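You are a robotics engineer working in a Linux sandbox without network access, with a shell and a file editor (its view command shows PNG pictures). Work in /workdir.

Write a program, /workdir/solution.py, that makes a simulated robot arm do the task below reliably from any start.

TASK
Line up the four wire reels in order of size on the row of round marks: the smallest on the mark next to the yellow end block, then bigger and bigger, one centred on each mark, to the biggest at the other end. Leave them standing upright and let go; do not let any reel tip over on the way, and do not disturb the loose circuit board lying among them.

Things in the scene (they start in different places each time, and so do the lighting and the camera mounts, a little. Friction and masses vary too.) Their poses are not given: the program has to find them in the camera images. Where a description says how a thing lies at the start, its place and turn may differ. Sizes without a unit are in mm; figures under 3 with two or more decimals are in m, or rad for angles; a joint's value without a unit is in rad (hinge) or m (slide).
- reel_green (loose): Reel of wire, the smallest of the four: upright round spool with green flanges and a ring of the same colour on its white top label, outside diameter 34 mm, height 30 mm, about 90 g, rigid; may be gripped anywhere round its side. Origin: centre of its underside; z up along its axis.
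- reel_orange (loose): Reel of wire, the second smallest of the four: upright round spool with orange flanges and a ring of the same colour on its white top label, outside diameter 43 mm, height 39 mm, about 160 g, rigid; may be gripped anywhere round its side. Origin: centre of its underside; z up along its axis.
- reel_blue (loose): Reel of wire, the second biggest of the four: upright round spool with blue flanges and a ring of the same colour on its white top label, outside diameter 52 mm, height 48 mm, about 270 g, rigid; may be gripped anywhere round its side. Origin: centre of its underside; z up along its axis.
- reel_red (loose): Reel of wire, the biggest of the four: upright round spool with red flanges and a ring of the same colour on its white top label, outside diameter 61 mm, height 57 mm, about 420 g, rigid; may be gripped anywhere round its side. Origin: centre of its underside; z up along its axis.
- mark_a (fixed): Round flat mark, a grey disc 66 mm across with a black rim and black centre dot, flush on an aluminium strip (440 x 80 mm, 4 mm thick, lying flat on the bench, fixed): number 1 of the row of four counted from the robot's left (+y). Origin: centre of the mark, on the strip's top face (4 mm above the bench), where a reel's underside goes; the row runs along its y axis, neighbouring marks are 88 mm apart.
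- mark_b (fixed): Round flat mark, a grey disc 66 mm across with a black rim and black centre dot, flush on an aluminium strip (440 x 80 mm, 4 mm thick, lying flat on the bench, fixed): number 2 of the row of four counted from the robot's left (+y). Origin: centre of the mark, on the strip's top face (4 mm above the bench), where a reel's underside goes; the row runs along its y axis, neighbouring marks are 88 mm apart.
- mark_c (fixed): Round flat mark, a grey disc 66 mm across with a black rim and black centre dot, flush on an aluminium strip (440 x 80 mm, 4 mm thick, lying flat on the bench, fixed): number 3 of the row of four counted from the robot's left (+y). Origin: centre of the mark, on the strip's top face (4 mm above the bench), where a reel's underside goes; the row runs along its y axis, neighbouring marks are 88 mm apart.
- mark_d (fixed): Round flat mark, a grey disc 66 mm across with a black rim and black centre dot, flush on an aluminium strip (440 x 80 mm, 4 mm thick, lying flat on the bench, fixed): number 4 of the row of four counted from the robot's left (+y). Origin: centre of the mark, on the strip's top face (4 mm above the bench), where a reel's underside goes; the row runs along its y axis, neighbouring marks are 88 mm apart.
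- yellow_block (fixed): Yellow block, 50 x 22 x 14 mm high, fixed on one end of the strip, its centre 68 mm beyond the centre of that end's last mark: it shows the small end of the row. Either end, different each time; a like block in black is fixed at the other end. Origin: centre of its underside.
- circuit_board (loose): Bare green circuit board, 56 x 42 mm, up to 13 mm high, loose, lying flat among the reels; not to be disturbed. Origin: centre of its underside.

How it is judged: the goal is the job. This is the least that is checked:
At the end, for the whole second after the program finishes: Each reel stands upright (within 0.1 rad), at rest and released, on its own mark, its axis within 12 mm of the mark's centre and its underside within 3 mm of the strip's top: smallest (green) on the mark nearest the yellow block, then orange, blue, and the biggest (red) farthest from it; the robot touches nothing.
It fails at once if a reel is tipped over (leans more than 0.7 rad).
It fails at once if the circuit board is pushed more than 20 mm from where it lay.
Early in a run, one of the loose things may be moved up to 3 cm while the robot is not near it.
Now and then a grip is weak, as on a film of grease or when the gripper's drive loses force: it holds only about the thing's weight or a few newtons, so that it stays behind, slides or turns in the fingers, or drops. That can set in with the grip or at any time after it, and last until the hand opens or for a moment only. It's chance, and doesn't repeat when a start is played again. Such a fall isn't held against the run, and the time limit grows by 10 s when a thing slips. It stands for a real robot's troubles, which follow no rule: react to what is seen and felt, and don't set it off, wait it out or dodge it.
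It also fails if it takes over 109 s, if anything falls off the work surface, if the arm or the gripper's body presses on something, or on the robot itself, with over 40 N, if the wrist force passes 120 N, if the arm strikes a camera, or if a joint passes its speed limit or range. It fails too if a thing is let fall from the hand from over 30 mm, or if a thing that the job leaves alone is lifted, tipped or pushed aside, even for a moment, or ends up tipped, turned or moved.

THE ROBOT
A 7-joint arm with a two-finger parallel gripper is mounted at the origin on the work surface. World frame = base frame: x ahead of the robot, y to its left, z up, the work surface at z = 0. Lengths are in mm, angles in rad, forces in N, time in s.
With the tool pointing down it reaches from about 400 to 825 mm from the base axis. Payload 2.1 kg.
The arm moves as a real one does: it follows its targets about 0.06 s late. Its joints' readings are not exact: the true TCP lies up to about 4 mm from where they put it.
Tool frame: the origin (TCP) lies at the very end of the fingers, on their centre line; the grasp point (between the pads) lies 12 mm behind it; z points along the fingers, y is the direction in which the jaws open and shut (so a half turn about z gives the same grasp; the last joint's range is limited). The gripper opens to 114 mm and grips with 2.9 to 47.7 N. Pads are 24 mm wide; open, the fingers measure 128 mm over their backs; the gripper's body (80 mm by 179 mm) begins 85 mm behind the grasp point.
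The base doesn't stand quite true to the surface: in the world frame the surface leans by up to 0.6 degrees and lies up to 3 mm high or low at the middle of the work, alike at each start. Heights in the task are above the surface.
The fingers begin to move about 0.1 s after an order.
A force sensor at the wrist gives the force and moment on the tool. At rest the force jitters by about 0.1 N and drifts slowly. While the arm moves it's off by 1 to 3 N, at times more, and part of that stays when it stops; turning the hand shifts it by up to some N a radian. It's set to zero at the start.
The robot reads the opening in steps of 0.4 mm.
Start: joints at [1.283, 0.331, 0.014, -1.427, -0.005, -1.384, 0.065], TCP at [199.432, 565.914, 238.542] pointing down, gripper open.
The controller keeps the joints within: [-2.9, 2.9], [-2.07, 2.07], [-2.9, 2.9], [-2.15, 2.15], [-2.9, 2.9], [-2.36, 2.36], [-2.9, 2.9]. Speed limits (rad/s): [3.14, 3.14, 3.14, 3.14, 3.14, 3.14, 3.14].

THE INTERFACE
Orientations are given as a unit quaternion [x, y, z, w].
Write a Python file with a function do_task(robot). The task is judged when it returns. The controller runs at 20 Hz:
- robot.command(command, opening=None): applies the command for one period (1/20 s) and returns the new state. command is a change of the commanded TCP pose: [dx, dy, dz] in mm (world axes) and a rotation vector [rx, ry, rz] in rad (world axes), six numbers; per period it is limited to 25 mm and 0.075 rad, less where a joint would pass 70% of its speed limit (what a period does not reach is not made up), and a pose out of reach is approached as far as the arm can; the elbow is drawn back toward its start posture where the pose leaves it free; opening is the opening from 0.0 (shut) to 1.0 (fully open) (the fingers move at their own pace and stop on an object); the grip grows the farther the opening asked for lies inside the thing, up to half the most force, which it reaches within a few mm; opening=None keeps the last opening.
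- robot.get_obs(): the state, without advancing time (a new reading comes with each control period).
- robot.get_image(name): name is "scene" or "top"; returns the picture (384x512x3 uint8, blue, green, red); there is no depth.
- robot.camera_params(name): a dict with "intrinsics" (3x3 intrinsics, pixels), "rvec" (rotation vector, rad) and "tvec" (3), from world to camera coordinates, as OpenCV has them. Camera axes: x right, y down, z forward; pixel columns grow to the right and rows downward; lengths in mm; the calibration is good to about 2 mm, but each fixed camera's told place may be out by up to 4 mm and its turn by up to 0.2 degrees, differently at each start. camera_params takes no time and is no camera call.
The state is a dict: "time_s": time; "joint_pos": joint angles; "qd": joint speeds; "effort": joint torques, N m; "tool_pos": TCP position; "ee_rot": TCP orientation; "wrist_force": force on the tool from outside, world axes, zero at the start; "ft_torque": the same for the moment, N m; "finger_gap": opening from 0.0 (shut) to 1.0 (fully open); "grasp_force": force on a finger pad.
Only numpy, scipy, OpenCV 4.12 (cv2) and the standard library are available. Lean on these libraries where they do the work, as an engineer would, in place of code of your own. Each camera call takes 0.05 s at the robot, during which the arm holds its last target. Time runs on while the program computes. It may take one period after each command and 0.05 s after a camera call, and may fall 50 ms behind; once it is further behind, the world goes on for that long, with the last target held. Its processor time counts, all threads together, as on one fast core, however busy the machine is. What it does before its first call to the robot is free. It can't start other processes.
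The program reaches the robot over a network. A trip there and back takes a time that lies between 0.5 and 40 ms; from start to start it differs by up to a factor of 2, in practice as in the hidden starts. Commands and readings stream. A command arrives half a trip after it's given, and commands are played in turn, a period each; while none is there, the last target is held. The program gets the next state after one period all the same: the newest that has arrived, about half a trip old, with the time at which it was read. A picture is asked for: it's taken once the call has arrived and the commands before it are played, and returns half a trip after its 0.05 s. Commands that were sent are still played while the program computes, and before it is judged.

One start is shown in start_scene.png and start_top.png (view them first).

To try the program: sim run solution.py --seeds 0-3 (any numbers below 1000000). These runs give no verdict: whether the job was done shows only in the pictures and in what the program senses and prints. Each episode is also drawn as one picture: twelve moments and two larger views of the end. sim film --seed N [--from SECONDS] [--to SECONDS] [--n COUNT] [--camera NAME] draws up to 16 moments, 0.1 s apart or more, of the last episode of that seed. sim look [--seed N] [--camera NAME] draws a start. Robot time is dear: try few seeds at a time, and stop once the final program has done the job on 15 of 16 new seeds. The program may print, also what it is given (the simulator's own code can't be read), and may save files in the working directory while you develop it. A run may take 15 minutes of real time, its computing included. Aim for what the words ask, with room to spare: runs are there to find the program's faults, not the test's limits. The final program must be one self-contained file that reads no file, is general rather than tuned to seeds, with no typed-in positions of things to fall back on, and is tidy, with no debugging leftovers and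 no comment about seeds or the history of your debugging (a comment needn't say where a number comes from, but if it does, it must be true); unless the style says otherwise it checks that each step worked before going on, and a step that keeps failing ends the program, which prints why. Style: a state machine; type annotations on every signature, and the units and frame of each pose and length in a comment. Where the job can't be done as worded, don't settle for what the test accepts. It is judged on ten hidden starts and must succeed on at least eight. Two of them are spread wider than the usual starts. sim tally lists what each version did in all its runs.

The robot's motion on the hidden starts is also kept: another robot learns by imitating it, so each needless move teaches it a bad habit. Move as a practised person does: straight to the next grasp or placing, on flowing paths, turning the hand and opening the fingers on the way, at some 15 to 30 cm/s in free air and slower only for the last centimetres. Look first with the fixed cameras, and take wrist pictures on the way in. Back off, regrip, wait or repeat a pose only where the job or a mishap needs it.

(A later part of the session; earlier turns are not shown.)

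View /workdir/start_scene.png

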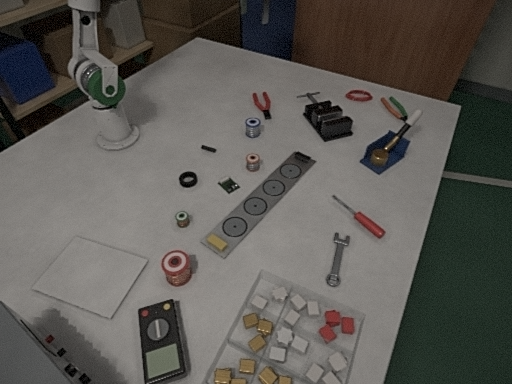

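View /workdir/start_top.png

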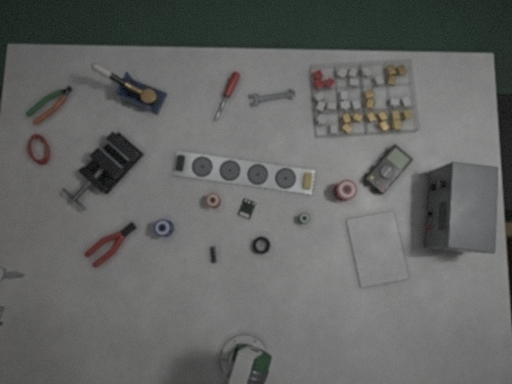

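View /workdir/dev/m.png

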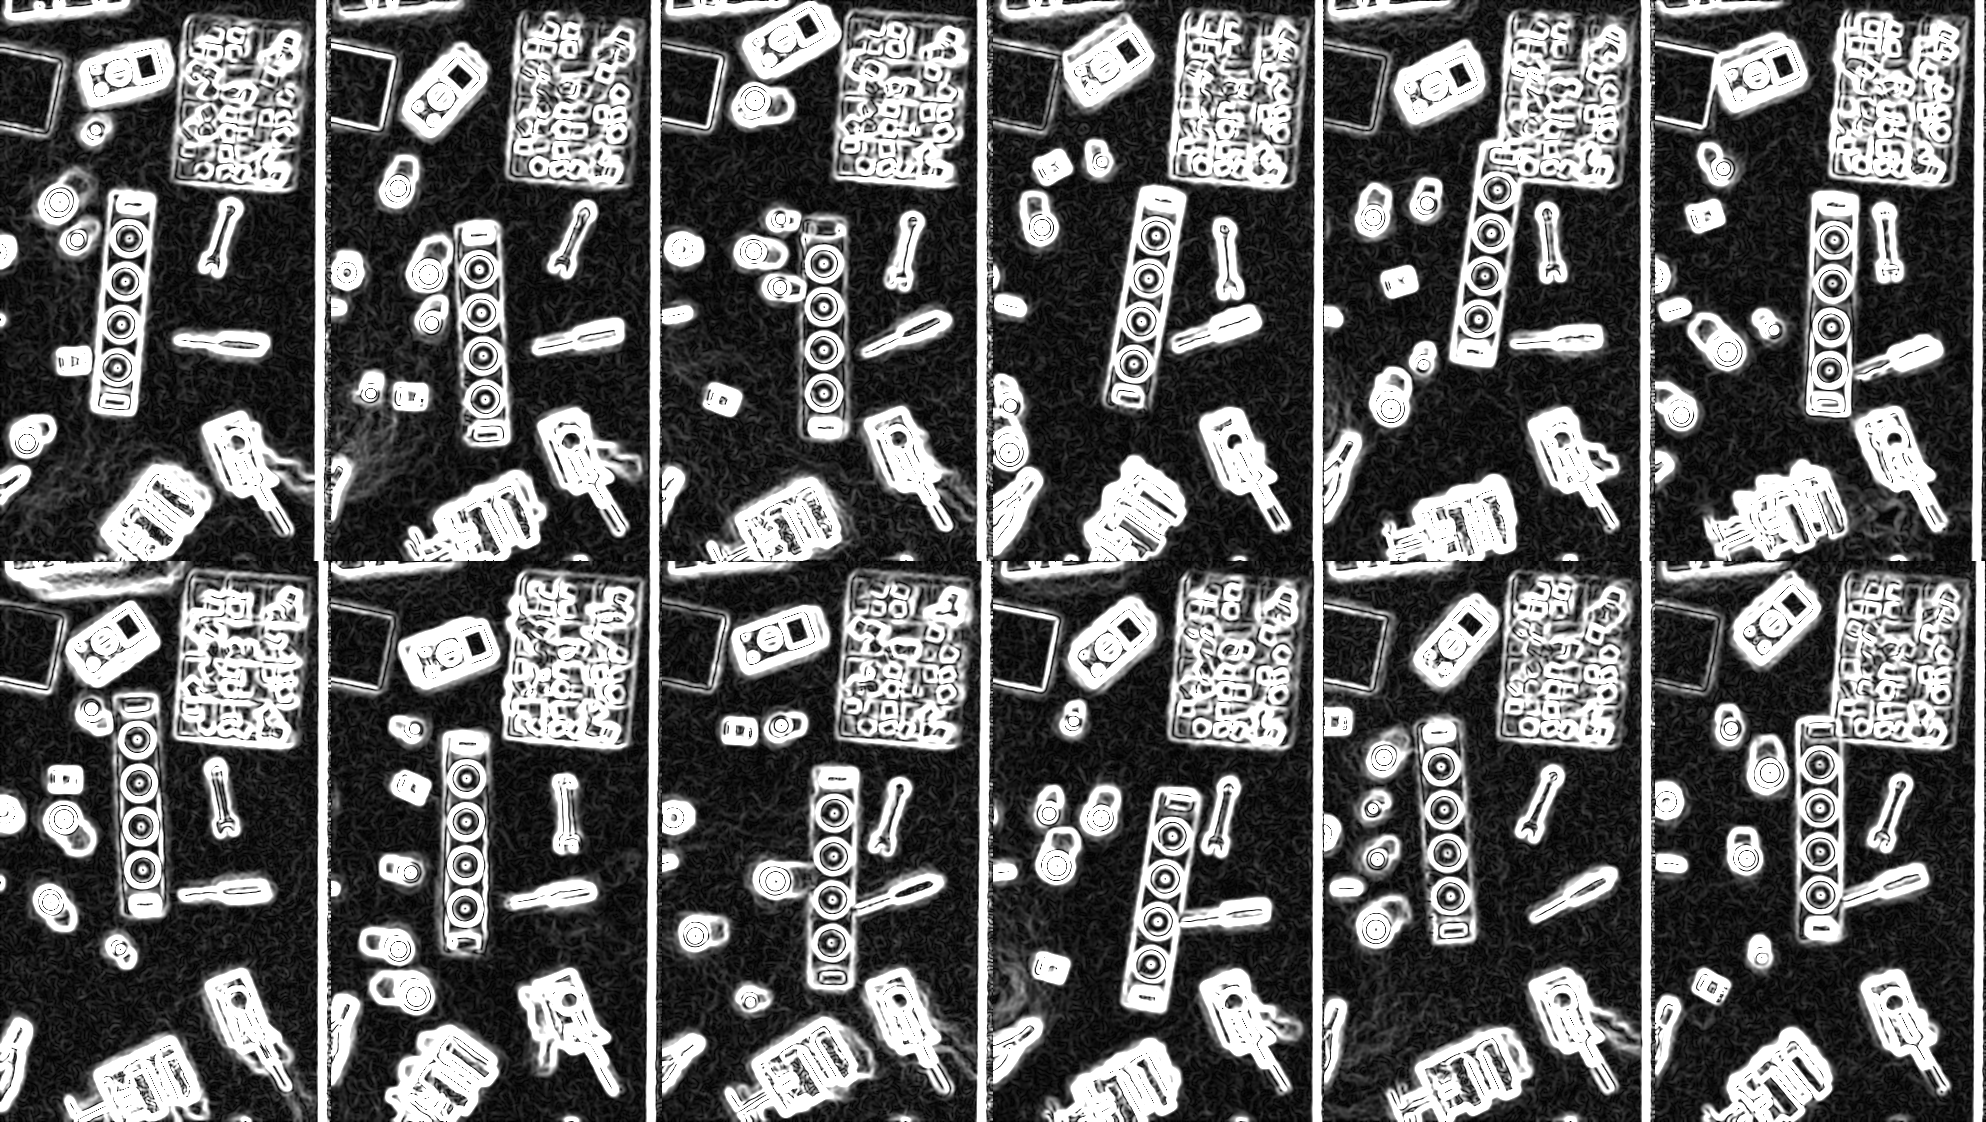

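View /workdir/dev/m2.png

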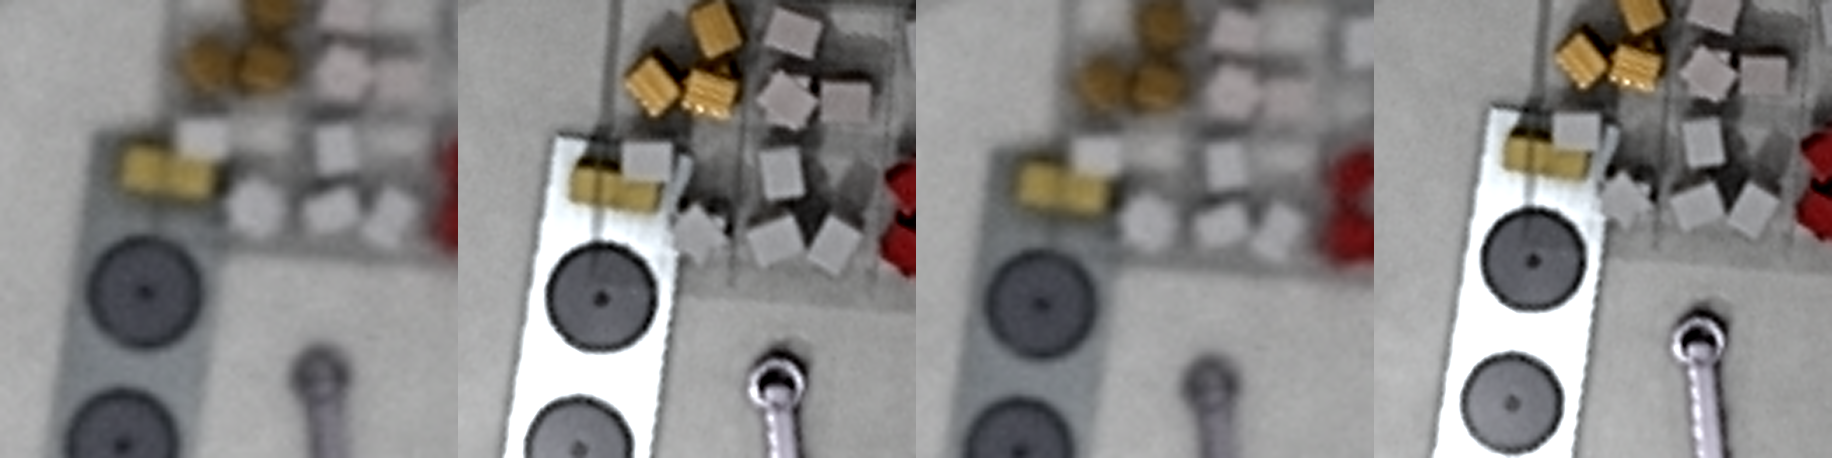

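```bash
cd /workdir/dev; python3 pl.py -2 11.5 12.8 | cut -c1-120; cd ..; sim tally
```

```text
11.53 carr g [ 655.5 -160.9   51. ] -0.77 [-4.1 17.4  4.9] F [-0.5  0.2 -1.1] op 22 gap 33.3 gf 23.8
11.57 carr g [ 661.5 -169.7   48.3] -0.77 [-2.8 14.9  7. ] F [ 0.7  0.  -0.4] op 22 gap 33.3 gf 23.8
11.62 carr g [ 666.2 -176.4   44.3] -0.77 [ 0.2 10.8  9.4] F [ 1.  -0.2  0.7] op 22 gap 33.3 gf 23.8
11.68 carr g [ 669.2 -180.8   39.4] -0.77 [ 4.4  5.7 11.5] F [ 1.8 -1.4 -0.1] op 22 gap 33.3 gf 23.8
11.72 carr g [ 670.7 -182.8   34.5] -0.77 [ 6.8  1.1 12.3] F [ 0.3 -0.9 -0.7] op 22 gap 33.3 gf 23.8
11.78 carr g [ 671.1 -183.4   30.5] -0.77 [ 8.  -1.3 11.1] F [0.5 0.9 3.3] op 22 gap 33.3 gf 27.6
11.82 carr g [ 671.1 -183.5   27.6] -0.77 [ 7.6 -0.5  9.1] F [-1.  -0.   0.2] op 22 gap 33.3 gf 24.3
11.88 carr g [ 671.1 -183.5   25.4] -0.77 [9.8 0.  6.8] F [ 0.4 -0.7 -1.1] op 22 gap 33.3 gf 23.8
11.93 carr g [ 671.1 -183.5   23.8] -0.77 [11.8  0.1  5.8] F [ 0.6  0.2 -0.5] op 22 gap 33.3 gf 24.3
11.97 carr g [ 671.1 -183.5   22.6] -0.77 [12.2  0.2  5.1] F [ 0.4  0.2 -0.5] op 22 gap 33.3 gf 24.0
12.03 carr g [ 671.1 -183.5   21.5] -0.77 [12.1  0.3  4.3] F [ 0.2  0.  -0.3] op 22 gap 33.3 gf 23.9
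12.07 carr g [ 671.1 -183.5   20.4] -0.77 [11.8  0.3  3.9] F [ 0.2  0.6 -1. ] op 22 gap 33.3 gf 24.0
12.12 carr g [ 671.1 -183.5   19.3] -0.77 [11.5  0.3  3.6] F [ 0.8  0.4 -0.1] op 22 gap 33.3 gf 24.2
12.18 carr g [ 671.1 -183.5   18.2] -0.77 [11.4  0.3  4. ] F [0.6 0.4 3.6] op 22 gap 33.3 gf 24.4
12.22 carr g [ 671.1 -183.5   22.1] -0.77 [11.4  0.3 -0.1] F [0.4 0.5 6.6] op 22 gap 33.3 gf 24.4
12.28 rele g [ 671.1 -183.5   22.1] -0.77 [11.4  0.3 -0.1] F [0.3 0.  6.7] op 52 gap 33.3 gf 24.3
12.49 rele g [ 671.1 -183.5   22.1] -0.77 [ 8.1  4.7 -1.6] F [-4.3  5.9  5.3] op 52 gap 45.7 gf 3.4
12.54 rele g [ 671.1 -183.5   22.1] -0.77 [ 7.5  6.2 -2.1] F [-4.7  5.4  3.1] op 52 gap 49.8 gf 3.0
12.59 appr o [ 671.1 -183.5   22.4] -0.77 [ 7.5  6.8 -2.7] F [-4.4  4.8  3. ] op 52 gap 51.3 gf 2.7
12.64 appr o [ 671.1 -183.5   23.6] -0.77 [ 7.7  7.  -4.1] F [-3.7  4.5  2.9] op 52 gap 51.7 gf 2.6
12.69 appr o [ 671.1 -183.5   26.4] -0.77 [ 7.6  7.1 -6.9] F [-4.   4.5  2.9] op 52 gap 51.7 gf 2.6
12.74 appr o [ 671.1 -183.5   31.1] -0.77 [  7.5   7.1 -11.3] F [-2.2  3.8 -1.7] op 52 gap 52.1 gf 1.9
12.79 appr o [ 671.1 -183.5   37.6] -0.77 [  7.3   7.  -16.7] F [ 0.5  2.6 -3. ] op 52 gap 52.1 gf 1.3
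version 1, dev/cap.py: 2 runs, on seeds 0-1; peak wrist force 0 N, highest fall 0 mm, largest shift of a thing to be left alone 0 mm
version 2, dev/cap.py: 12 runs, on seeds 2-13; peak wrist force 0 N, highest fall 0 mm, largest shift of a thing to be left alone 0 mm
version 3, dev/run.py: 1 runs, on seeds 0; peak wrist force 8 N, highest fall 0 mm, largest shift of a thing to be left alone 0 mm
version 4, dev/run.py: 4 runs, on seeds 1-4; peak wrist force 10 N, highest fall 0 mm, largest shift of a thing to be left alone 0 mm
version 5, dev/runi.py: 2 runs, on seeds 5-6; peak wrist force 25 N, highest fall 0 mm, largest shift of a thing to be left alone 0 mm
The program as it stands hasn't run.
```

```bash
cd /workdir; PYTHONPATH=dev python3 - <<'E'
from ed import *
R("LOW_CLUTTER = 20.0  # height assumed for a small unknown thing\nTALL_CLUTTER = 80.0  # height assumed for a bulky one","TALL_CLUTTER = 80.0  # height assumed for a bulky unknown thing")
B("        self.any = self._distance_map(plan, blobs)","    @staticmethod\n    def _board",'''        bulky = [blob for blob in blobs if min(cv2.minAreaRect(blob)[1]) * PIXEL > 70.0]
        boxes = self._clear_boxes(view, reels)
        self.any = self._distance_map(plan, blobs + boxes)
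        self.tall = self._distance_map(plan, bulky + boxes)

    def away_from_tall(self, xy: Array) -> Array:
        """World direction that leads from xy (mm) away from the nearest bulky thing."""
        directions = unit(np.linspace(0.0, 2 * np.pi, 36, endpoint=False))
        return directions[self.tall.at(xy + 10.0 * directions).argmax()]

    @staticmethod
    def _clear_boxes(view: View, reels: Sequence[Reel]) -> list[Array]:
        """Outlines (plan pixels) of wide areas full of edges, as a see-through tray of parts is."""
        plan = view.plan(AREA_CENTRE, AREA_HALF, 0.0, grey=True)
        smooth = cv2.GaussianBlur(np.log(plan.image + 0.05), (0, 0), 1.5)
        slope = cv2.magnitude(cv2.Sobel(smooth, -1, 1, 0), cv2.Sobel(smooth, -1, 0, 1)) / 8
        edges = cv2.morphologyEx((slope > 0.01).astype(np.uint8), cv2.MORPH_CLOSE,
                                 np.ones((9, 9), np.uint8))
        first, last = reels[0].mark, reels[-1].mark
        strip = (plan.to_pixel((first + last) / 2), 2 * np.add(STRIP_HALF, 8.0) / PIXEL,
                 np.degrees(heading(last - first)))
        cv2.fillConvexPoly(edges, cv2.boxPoints(strip).round().astype(np.int32), 0)
        depth, halo = 65.0 / PIXEL, 5.0 / PIXEL  # blur spreads each edge outward by the halo
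        core = (cv2.distanceTransform(edges, cv2.DIST_L2, 5) > depth).astype(np.uint8)
        boxes = []
        for outline in cv2.findContours(core, cv2.RETR_EXTERNAL, cv2.CHAIN_APPROX_SIMPLE)[0]:
            centre, size, angle = cv2.minAreaRect(outline)
            if max(size) * PIXEL > 100.0:
                box = cv2.boxPoints((centre, np.add(size, 2 * (depth - halo)), angle))
                boxes.append(box.round().astype(np.int32))
        return boxes

''')
R('''    placed: bool = False
''','''    aim: Array = field(default_factory=lambda: np.zeros(2))  # mm, world: where it is set down
    placed: bool = False
''')
R('''        self.shifts = {view.camera''','''        for reel in self.reels:
            # A bulky thing may reach over the rim of a mark.
            overlap = reel.radius + 3.0 - self.clutter.tall.at(reel.mark[None])[0]
            reel.aim = reel.mark + np.clip(overlap, 0.0, 5.0) * self.clutter.away_from_tall(reel.mark)
        self.shifts = {view.camera''')
R("PLACE_TOLERANCE = 8.0","PLACE_TOLERANCE = 9.0")
R("(reel.mark, RELEASE_PLAY)))","(reel.aim, RELEASE_PLAY)))")
R('''            + 1e6 * (np.abs(yaws''','''            + sum(500.0 * np.cos(yaws - bump[3]) ** 4 for bump in self.bumps
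                  if length(bump[:2] - xy) < 8.0)
            + 1e6 * (np.abs(yaws''')
R("        self.failures: Counter","        self.bumps: list[Array] = []  # poses (mm, world; rad) at which the hand met something\n        self.failures: Counter")
R('''                arm.yield_upward(5.0)
''','''                arm.yield_upward(5.0)
                self.bumps.append(pose)
''')
R('''                arm.opening, self.left_top = opening, 0.0
''','''                arm.opening, self.left_top = opening, 0.0
                arm.ease_bias()
''')
R('''less its reading
''','''less its reading
        self.best_bias = np.zeros(2)  # the latest estimate of it, not yet all in use
''')
B("    def anchor(self)","    def wait_until",'''    def anchor_height(self) -> None:
        """At rest, take the measured height as the commanded one; this moves nothing."""
        self.pose[2] = self.position[2]

    def learn_bias(self, own_xy: Array, seen_xy: Array, direction: Array) -> None:
        """Learn, along one world direction, from the arm's and the cameras' xy (mm) of one spot."""
        self.best_bias += BIAS_GAIN * ((seen_xy - own_xy - self.best_bias) @ direction) * direction

    def ease_bias(self) -> None:
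        """Bring a little more of the learned bias into use; the next step moves the hand by it."""
        part = np.clip(self.best_bias - self.bias, -0.7, 0.7)
        self.bias += part
        self.pose[:2] += part

''')
R("arm.anchor()","arm.anchor_height()")
R("self.arm.bias += BIAS_GAIN * ((reel.xy - xy - self.arm.bias) @ unit(yaw)) * unit(yaw)","self.arm.learn_bias(xy, reel.xy, unit(yaw))")
R("goal = np.r_[reel.mark, rest_z","goal = np.r_[reel.aim, rest_z")
R("length(reel.mark - arm.pose[:2]) < 20.0","length(reel.aim - arm.pose[:2]) < 20.0")
R("choose_route(arm.pose[:2], reel.mark, reel.radius","choose_route(arm.pose[:2], reel.aim, reel.radius")
R('''        # A weak grip lets the reel slide up unfelt, but by the path's end it is down all the same.
''','''        # Away from clutter, an early touch is a reel that has slid down in the fingers; and with
        # no touch at all, a weak grip has let it slide up. Either way it stands on the strip.
        cramped = self.clutter.tall.at(reel.aim[None])[0] < reel.radius + 2 * FINGER_THICKNESS
        if cramped and arm.pose[2] > rest_z + GRIP_DEPTH / 2 and not reel.was_blocked_at(arm.pose[2]):
            pass
''')
B("        if cramped and","        reel.left_at = (arm",'''        if cramped and arm.pose[2] > rest_z + GRIP_DEPTH / 2:
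            self.bumps.append(arm.pose)
            reel.base = arm.pose[2] - hold_z
            reel.aim = reel.aim + 2.0 * self.clutter.away_from_tall(reel.aim)
            self.place_yaw = self.choose_yaws()[1]
            return self.retry(reel.name, "came down on something beside its mark", State.CARRY)
''')
R("reel.xy, reel.base, reel.placed = reel.mark,","reel.xy, reel.base, reel.placed = reel.aim,")
W()
E
cd dev; sed -i 's/^    I\[C.any.image==0,0\].*/    I[(C.any.image>0)\&(C.any.image<2.5)]=(255,0,0);I[(C.tall.image>0)\&(C.tall.image<2.5)]=(0,0,255);print("  tall",C.tall.at(m))/' t.py; python3 t.py | grep -E "tall|board"
```

View /workdir/dev/m.png

```text
df [ 4.5 -8.8] m0 [559.1 173.7] board [473. 158.] t 0.32
Traceback (most recent call last):
  File "/workdir/dev/t.py", line 21, in <module>
    remember_look(V['scene'],r); f=follow_look(View('scene',d['scene'][1],d['scene_p'],V['scene'].shift),r)
    ^^^^^^^^^^^^^
NameError: name 'remember_look' is not defined
```

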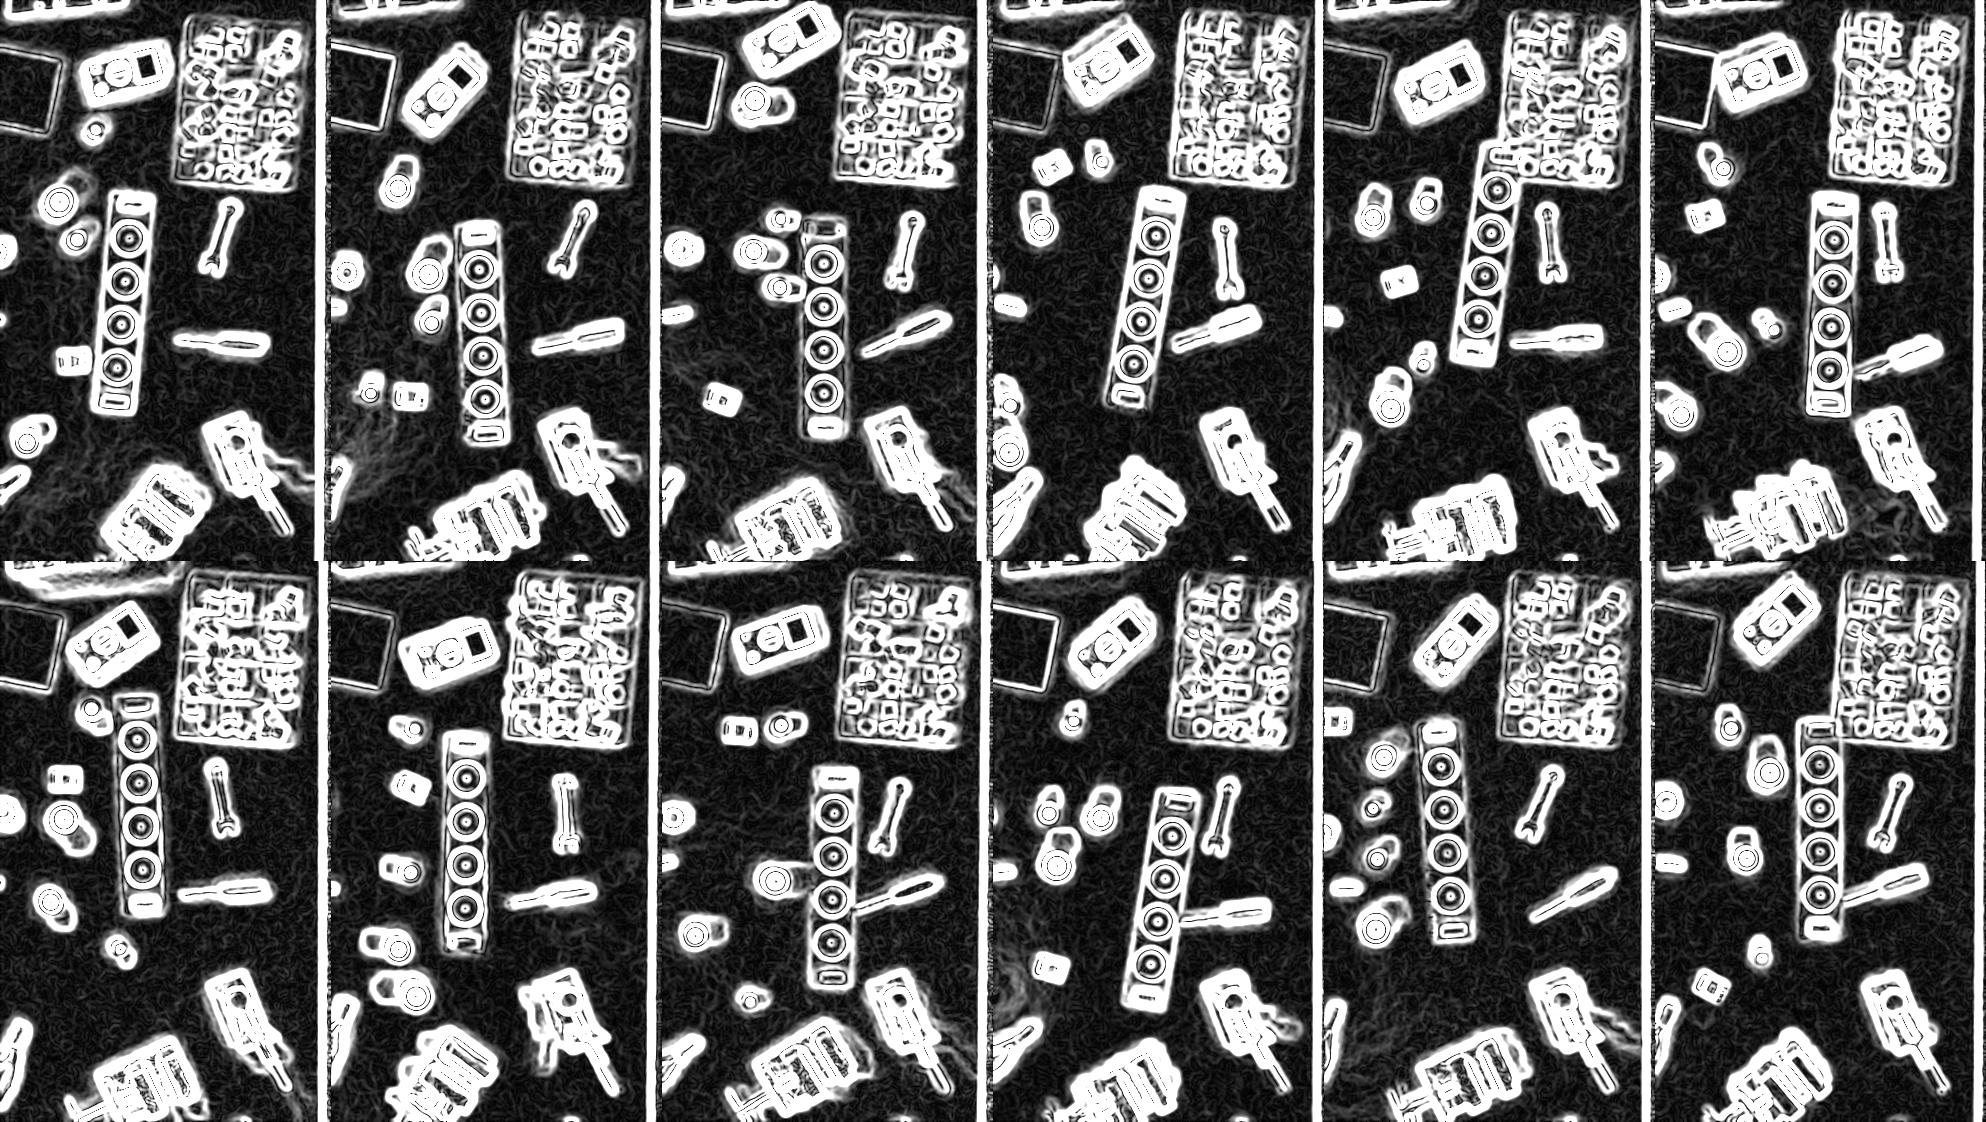

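```bash
cd /workdir/dev; sed -i "s/remember_look(V\['scene'\],r);/r.look=look_of(V['scene'],r,r.xy);/" t.py; python3 t.py | grep -E "tall|board"
```

View /workdir/dev/m.png

```text
df [ 4.5 -8.8] m0 [559.1 173.7] board [473. 158.] t 0.38
  tall [218.3 271.2 203.1 128.4]
df [-6.1  1.3] m0 [629.8 241.4] board [480. 233.] t 0.28
  tall [126.5 183.8 256.3 189.7]
df [-0.6  3.6] m0 [647.7 -32.9] board [444.6 243. ] t 0.28
  tall [168.7 256.7 262.9 174.9]
df [-6.8  1.3] m0 [601.9 169.3] board [ 441.2 -230.7] t 0.28
  tall [187.3 242.8 205.7 116.1]
df [ 1.3 -0.7] m0 [ 671.2 -183.5] board [477.1   0.5] t 0.28
  tall [ 12.2  99.8 189.4 235.6]
df [-1.5  2. ] m0 [671.7 182.3] board [ 424.9 -130.3] t 0.27
  tall [126.2 199.  208.4 120.1]
df [ 4.4 -1.3] m0 [ 598.6 -206.8] board [ 456. -125.] t 0.26
  tall [ 73.4 108.3 184.1 267.2]
df [1.9 2.1] m0 [591.  136.7] board [ 486.5 -105.7] t 0.26
  tall [210.8 263.3 175.1 101.3]
df [1.4 2.2] m0 [663.6 207.5] board [ 476.2 -221.2] t 0.26
  tall [117.1 205.5 235.6 147.6]
df [-7.1  2.3] m0 [679.5 -10.4] board [438.9 256.2] t 0.26
  tall [192.1 225.4 159.8 117.2]
df [2.3 4.1] m0 [576.2 113.3] board [ 342. -240.] t 0.26
  tall [218.9 243.6 173.5 124. ]
df [-5.3 -0.9] m0 [ 650.6 -156.2] board [433.  292.5] t 0.26
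  tall [ 45.1 129.1 217.  293.7]
df [ 2.2 -6.9] m0 [633.5 274.5] board [424.8 222.5] t 0.26
  tall [115.9 142.9 205.7 213.3]
df [ 1.2 -2. ] m0 [615.5  51.3] board [ 417.2 -256.7] t 0.26
  tall [262.9 177.1 102.4  75.2]
```

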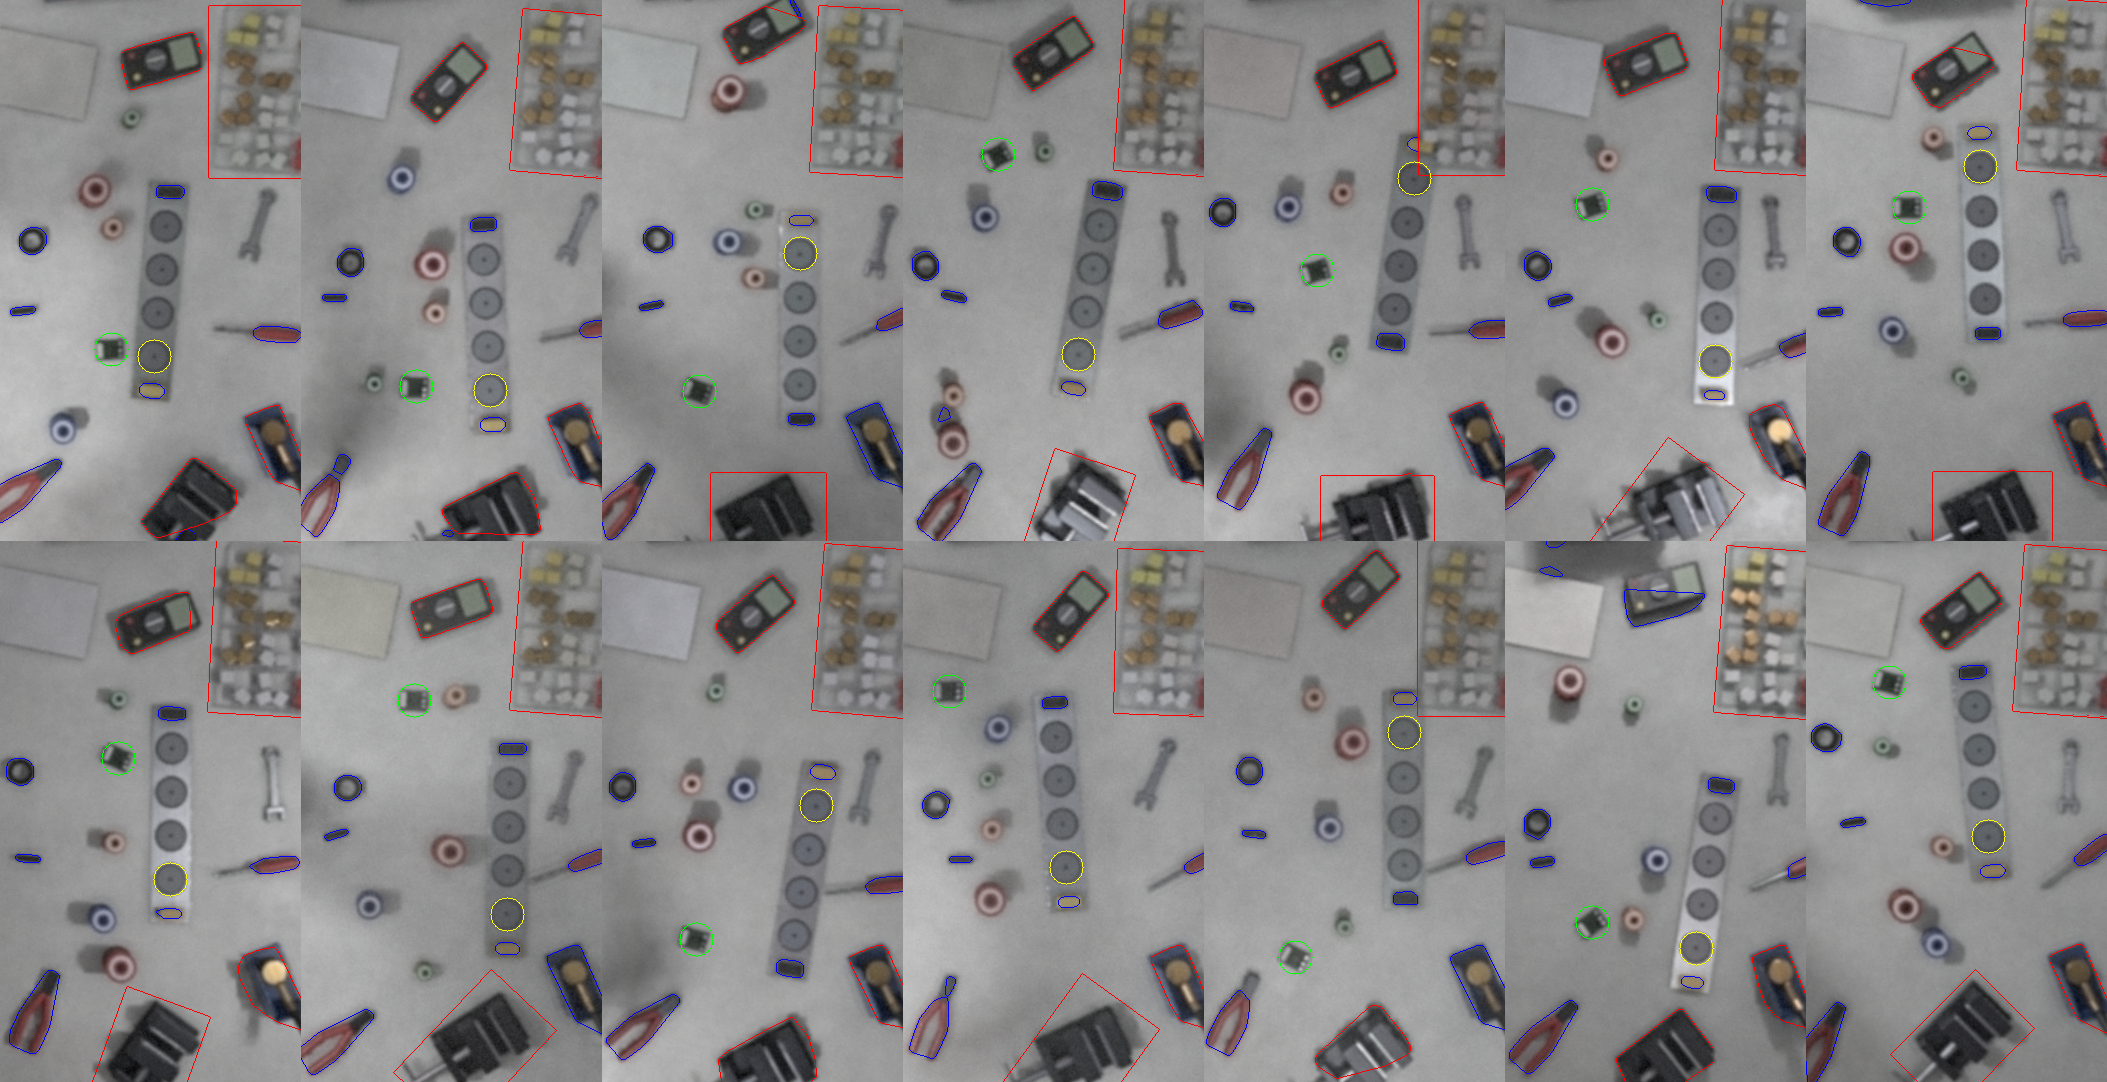

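```bash
cd /workdir; PYTHONPATH=dev python3 - <<'E'
from ed import *
R("boxes = self._clear_boxes(view, reels)","boxes = [plan.to_pixel(box).round().astype(np.int32) for box in self._trays(view, reels)]")
R('''    def _clear_boxes(''','    def _trays(')
R('"""Outlines (plan pixels) of wide areas full of edges, as a see-through tray of parts is."""','"""Corners (mm, world xy) of wide areas full of edges, such as a clear tray of parts."""')
R("plan = view.plan(AREA_CENTRE, AREA_HALF, 0.0, grey=True)","plan = view.plan(AREA_CENTRE, np.add(AREA_HALF, (120.0, 50.0)), 0.0, grey=True)")
R("65.0 / PIXEL, 5.0 / PIXEL","65.0 / PIXEL, 9.0 / PIXEL")
R('''            if max(size) * PIXEL > 100.0:
                box = cv2.boxPoints((centre, np.add(size, 2 * (depth - halo)), angle))
                boxes.append(box.round().astype(np.int32))''','''            if cv2.contourArea(outline) * PIXEL ** 2 > 10000.0:
                box = cv2.boxPoints((centre, np.add(size, 2 * (depth - halo)), angle))
                boxes.append(plan.to_world(box))''')
W()
E
(cd dev; python3 t.py | grep -E "tall"; cp m.png m2.png); cat solution.py dev/tail.py dev/inj.py > dev/runi.py; sim run dev/runi.py --seeds 5-6
```

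View /workdir/dev/m2.png

```text
  tall [218.3 271.2 217.2 131.9]
  tall [126.5 183.8 256.3 194.5]
  tall [177.5 265.5 272.3 184.3]
  tall [187.3 242.8 210.1 120.5]
  tall [ 25.9 115.1 204.7 235.6]
  tall [126.2 199.  216.4 128.5]
  tall [ 70.5 113.9 193.3 267.2]
  tall [210.8 272.1 183.9 105.7]
  tall [161.2 249.5 240.8 152.5]
  tall [196.9 225.4 159.8 117.2]
  tall [245.6 246.4 177.5 128.3]
  tall [ 56.5 144.3 232.2 293.7]
  tall [115.9 142.9 205.7 217.4]
  tall [264.9 188.7 110.7  73.8]
seed 5: ran (28.36 s, 0.28 s of it while the program computed)
  peaks (forces smoothed over 0.04 s; joint_speed as a share of its limit): {'wrist_N': 28.84, 'joint_speed': 0.25}
  printed:
      moved orange [ 18.8 -13.9] top 5.7667
      inject offset green
    8.0 s, green: the fingers met something; trying again
      seen red top [ 2.  -0.7]
      seen green scene [1.7 2.1]
      seen orange top [ 0.7 -0.9]
      seen blue top [ 1.8 -0.1]
    DONE 25.6417
      AUDIT [array([1.9, 2.2]), array([ 0.7, -0.9]), array([ 1.9, -0.1]), array([ 2. , -0.7])] board (array([477.3,  -0.1]), array([477.3,  -0.1])) bias [ 2.3 -0.1]
      max|q| [1.3 0.7 0.2 2.  0.1 1.4 2.3] log 692390
seed 6: ran (27.66 s, 0.29 s of it while the program computed)
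  peaks (forces smoothed over 0.04 s; joint_speed as a share of its limit): {'wrist_N': 26.05, 'joint_speed': 0.23}
  printed:
      inject offset red
    7.3 s, red: the fingers met something; trying again
      seen green top [0.7 1.4]
      seen red scene [3.3 0.7]
      seen orange scene [-0.2 -0.6]
      seen blue top [2.7 2.9]
    DONE 23.9167
      AUDIT [array([0.8, 1.5]), array([-1.2, -0. ]), array([2.6, 2.9]), array([ 3.1, -0.1])] board (array([ 476.3, -221.3]), array([ 476.3, -221.3])) bias [ 2. -1.]
      max|q| [1.3 0.7 0.2 2.1 0.1 1.4 1.3] log 692449
seed 5 drawn, picture: /workdir/pics/film_23_5.png
seed 6 drawn, picture: /workdir/pics/film_23_6.png
2 run
```

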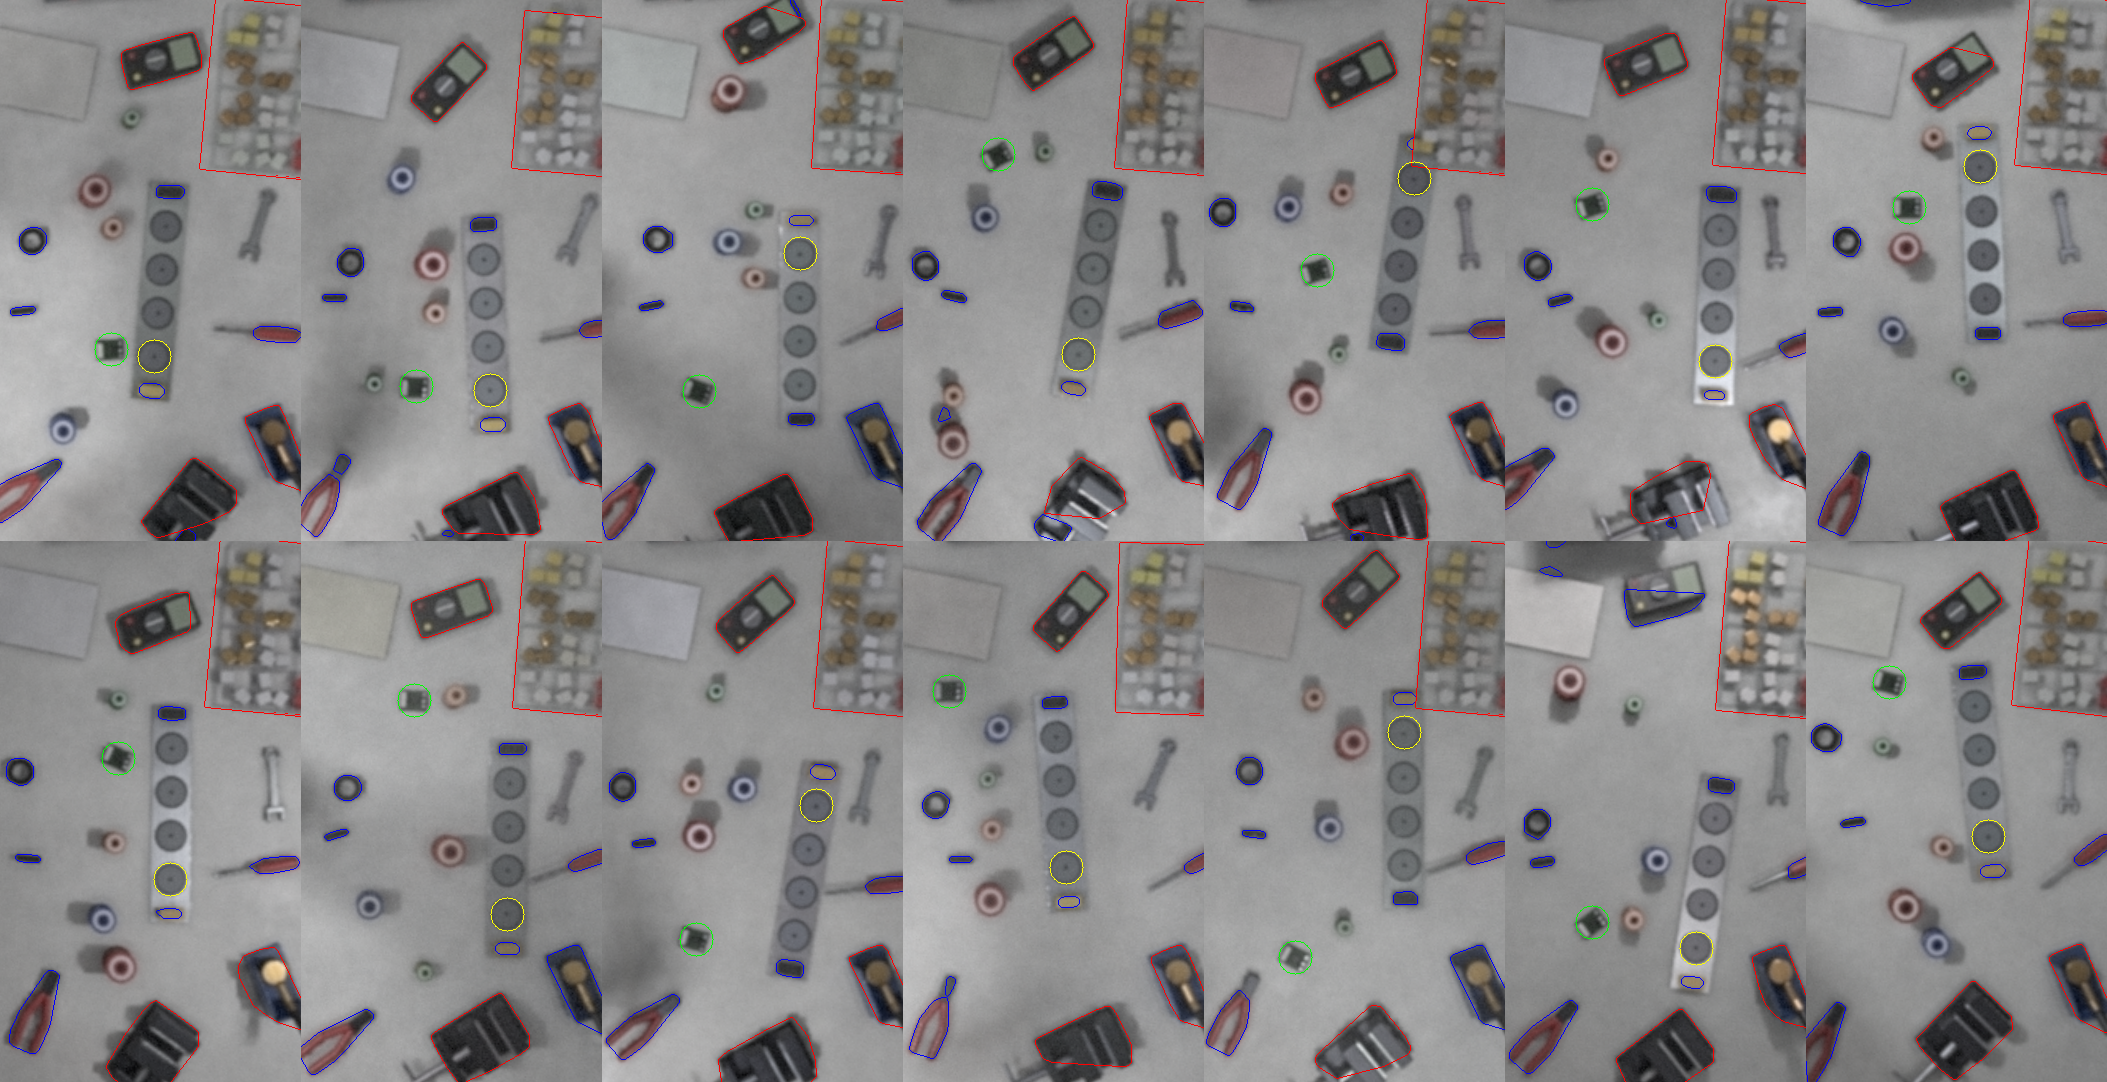

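```bash
cd /workdir; python3 - <<'E'
import pickle,glob,numpy as np
from scipy.spatial.transform import Rotation as R
for f in sorted(glob.glob('dev/log_*'))[-2:]:
    d=pickle.load(open(f,'rb'))
    o=min((l[4] for l in d['log']),key=lambda o:o['joint_pos'][3]);print(np.hypot(*o['tool_pos'][:2]),o['tool_pos'],o['joint_pos'][3],R.from_quat(o['ee_rot']).apply([0,0,1]))
E
cat > dev/inj.py <<'E'
def inject(job):
    job.arm.pose[0]-=10; job.arm.bias[0]-=10; job.arm.best_bias[0]-=10
E
cat solution.py dev/tail.py dev/inj.py > dev/runi.py; sim run dev/runi.py --seeds 6; cat solution.py dev/tail.py > dev/run.py; sim run dev/run.py --seeds 7-12
```

```text
431.0848347227921 [ 413.41431572 -122.15866028   27.34929287] -2.0499059014863095 [-0.05810144  0.01825859 -0.9981437 ]
426.64363786970773 [384.54625557 184.79440215  27.70313197] -2.0721246732515484 [-0.06513397 -0.03091472 -0.99739754]
seed 6: ran (32.52 s, 0.29 s of it while the program computed)
  peaks (forces smoothed over 0.04 s; joint_speed as a share of its limit): {'wrist_N': 9.09, 'joint_speed': 0.25}
  printed:
      seen green top [ 9.8 -1.5]
    10.0 s, green: stands 10 mm off its mark; trying again
      seen red scene [11.7 -3. ]
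      seen red top [11.7 -3.9]
    15.9 s, red: stands 12 mm off its mark; trying again
      seen orange top [-2.1  1.6]
      seen green top [-0.5  0.3]
      seen blue top [2.5 1.1]
      seen red scene [ 1.  -0.1]
    DONE 29.0333
      AUDIT [array([-0.5,  0.2]), array([-2.1,  1.8]), array([2.4, 1.3]), array([ 1.1, -0.7])] board (array([ 476.3, -221.4]), array([ 476.3, -221.3])) bias [-0.2 -2.3]
      max|q| [1.3 0.7 0.2 2.1 0.1 1.4 1.3] log 734658
seed 6 drawn, picture: /workdir/pics/film_24_6.png
1 run
seed 7: ran (31.69 s, 0.3 s of it while the program computed)
  peaks (forces smoothed over 0.04 s; joint_speed as a share of its limit): {'wrist_N': 7.61, 'joint_speed': 0.21}
  printed:
      seen red scene [2.8 1.4]
      seen green scene [ 1.2 -1.4]
    14.7 s, blue: slipped from the fingers; trying again
    17.9 s, blue: slipped from the fingers; trying again
      seen green top [0.7 0.5]
      seen red top [4.6 1. ]
      seen blue scene [-0.2  0.6]
      seen orange scene [ 0.2 -0. ]
    DONE 28.1
      AUDIT [array([0.7, 0.7]), array([0.6, 1.1]), array([0.7, 1.1]), array([4.6, 1.3])] board (array([ 485.8, -105.7]), array([ 485.8, -105.7])) bias [ 2.2 -0.8]
      max|q| [1.3 0.5 0.2 2.  0.1 1.4 1.6] log 779700
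seed 8: ran (27.6 s, 0.3 s of it while the program computed)
  peaks (forces smoothed over 0.04 s; joint_speed as a share of its limit): {'wrist_N': 10.87, 'joint_speed': 0.23}
  printed:
      moved green [16.9  4.2] scene 2.6167
      seen blue scene [ 6.6 -3.4]
      seen blue top [ 6.4 -2.7]
      seen blue scene [ 6.6 -3.3]
      seen blue scene [ 6.6 -3.3]
      seen red scene [ 2.  -2.8]
      seen blue top [ 6.4 -2.6]
      seen green scene [-0.7  0.2]
      seen blue scene [ 6.6 -3.3]
    18.8 s, orange: slipped from the fingers; trying again
      seen green top [-0.2 -1. ]
      seen blue top [ 6.4 -2.5]
      seen red top [ 1.  -0.3]
      seen blue top [ 6.4 -2.6]
      seen orange scene [-0.  -1.6]
      seen blue scene [ 7.5 -2.7]
    DONE 24.3667
      AUDIT [array([ 0.1, -1.6]), array([ 0.2, -1.9]), array([ 6.3, -2.5]), array([ 1., -0.])] board (array([ 456., -125.]), array([ 456., -125.])) bias [ 6.4 -2.5]
      max|q| [1.3 0.6 0.4 2.  0.2 1.4 2.5] log 773787
seed 9: ran (27.13 s, 0.29 s of it while the program computed)
  peaks (forces smoothed over 0.04 s; joint_speed as a share of its limit): {'wrist_N': 8.43, 'joint_speed': 0.23}
  printed:
      moved orange [-13.   20.1] scene 2.7917
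      seen red scene [ 3.1 -3.8]
      seen orange scene [ 2. -1.]
      way-in: not seen blue 19.2167
      seen green scene [0.4 0.5]
      seen blue top [-0.1  0.5]
    DONE 23.7083
      AUDIT [array([0.5, 0.9]), array([ 2. , -0.4]), array([-0.1,  0.3]), array([ 2.9, -2.4])] board (array([439.2, 256.3]), array([438.9, 256.2])) bias [ 4.3 -1.5]
      max|q| [1.3 0.7 0.4 2.1 0.2 1.4 1.7] log 765443
seed 10: ran (24.27 s, 0.3 s of it while the program computed)
  peaks (forces smoothed over 0.04 s; joint_speed as a share of its limit): {'wrist_N': 10.4, 'joint_speed': 0.23}
  printed:
      seen red scene [ 3.7 -1.5]
      seen blue scene [ 1.3 -0.9]
      seen green scene [-0.2 -1. ]
      seen orange scene [ 0.7 -0.7]
    DONE 20.6333
      AUDIT [array([-0.1, -0.2]), array([ 0.6, -0.1]), array([ 1.6, -0.7]), array([ 4.5, -1.4])] board (array([ 341.9, -240. ]), array([ 342., -240.])) bias [ 3.7 -1.3]
      max|q| [1.3 0.5 0.3 2.1 0.1 1.4 1.6] log 762266
seed 11: ran (25.35 s, 0.33 s of it while the program computed)
  peaks (forces smoothed over 0.04 s; joint_speed as a share of its limit): {'wrist_N': 9.94, 'joint_speed': 0.21}
  printed:
      moved green [  5.7 -20.8] scene 2.375
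      seen blue top [1.1 0.3]
      seen green scene [1.2 0.5]
      seen orange scene [-0.  -0.2]
      seen red scene [ 0.1 -1.8]
    DONE 22.325
      AUDIT [array([0.4, 1.7]), array([-0.3,  0.5]), array([1.1, 0.2]), array([ 0.4, -2.8])] board (array([ 416.7, -256.8]), array([ 416.7, -256.8])) bias [ 0.9 -0.3]
      max|q| [1.3 0.6 0.2 2.1 0.1 1.4 2.3] log 790182
seed 12: ran (30.51 s, 0.28 s of it while the program computed)
  peaks (forces smoothed over 0.04 s; joint_speed as a share of its limit): {'wrist_N': 5.86, 'joint_speed': 0.3}
  printed:
      moved orange [20.1  8.7] scene 2.4833
      seen orange scene [ 2.1 -2.4]
    8.9 s, blue: slipped from the fingers; trying again
      seen orange scene [ 2.  -2.4]
      seen blue scene [ 2.  -1.1]
      seen red scene [1.6 0.9]
      seen green top [0.8 0.1]
    DONE 27.2833
      AUDIT [array([0.8, 0.1]), array([ 1.2, -1.4]), array([ 1.5, -1.6]), array([ 1.3, -0.8])] board (array([424.8, 222.5]), array([424.8, 222.5])) bias [ 2.4 -3.4]
      max|q| [1.3 0.7 0.3 2.  0.1 1.4 1.7] log 801029
seed 7 drawn, picture: /workdir/pics/film_30_7.png
seed 8 drawn, picture: /workdir/pics/film_30_8.png
seed 9 drawn, picture: /workdir/pics/film_30_9.png
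seed 10 drawn, picture: /workdir/pics/film_30_10.png
seed 11 drawn, picture: /workdir/pics/film_30_11.png
seed 12 drawn, picture: /workdir/pics/film_30_12.png
6 run
```

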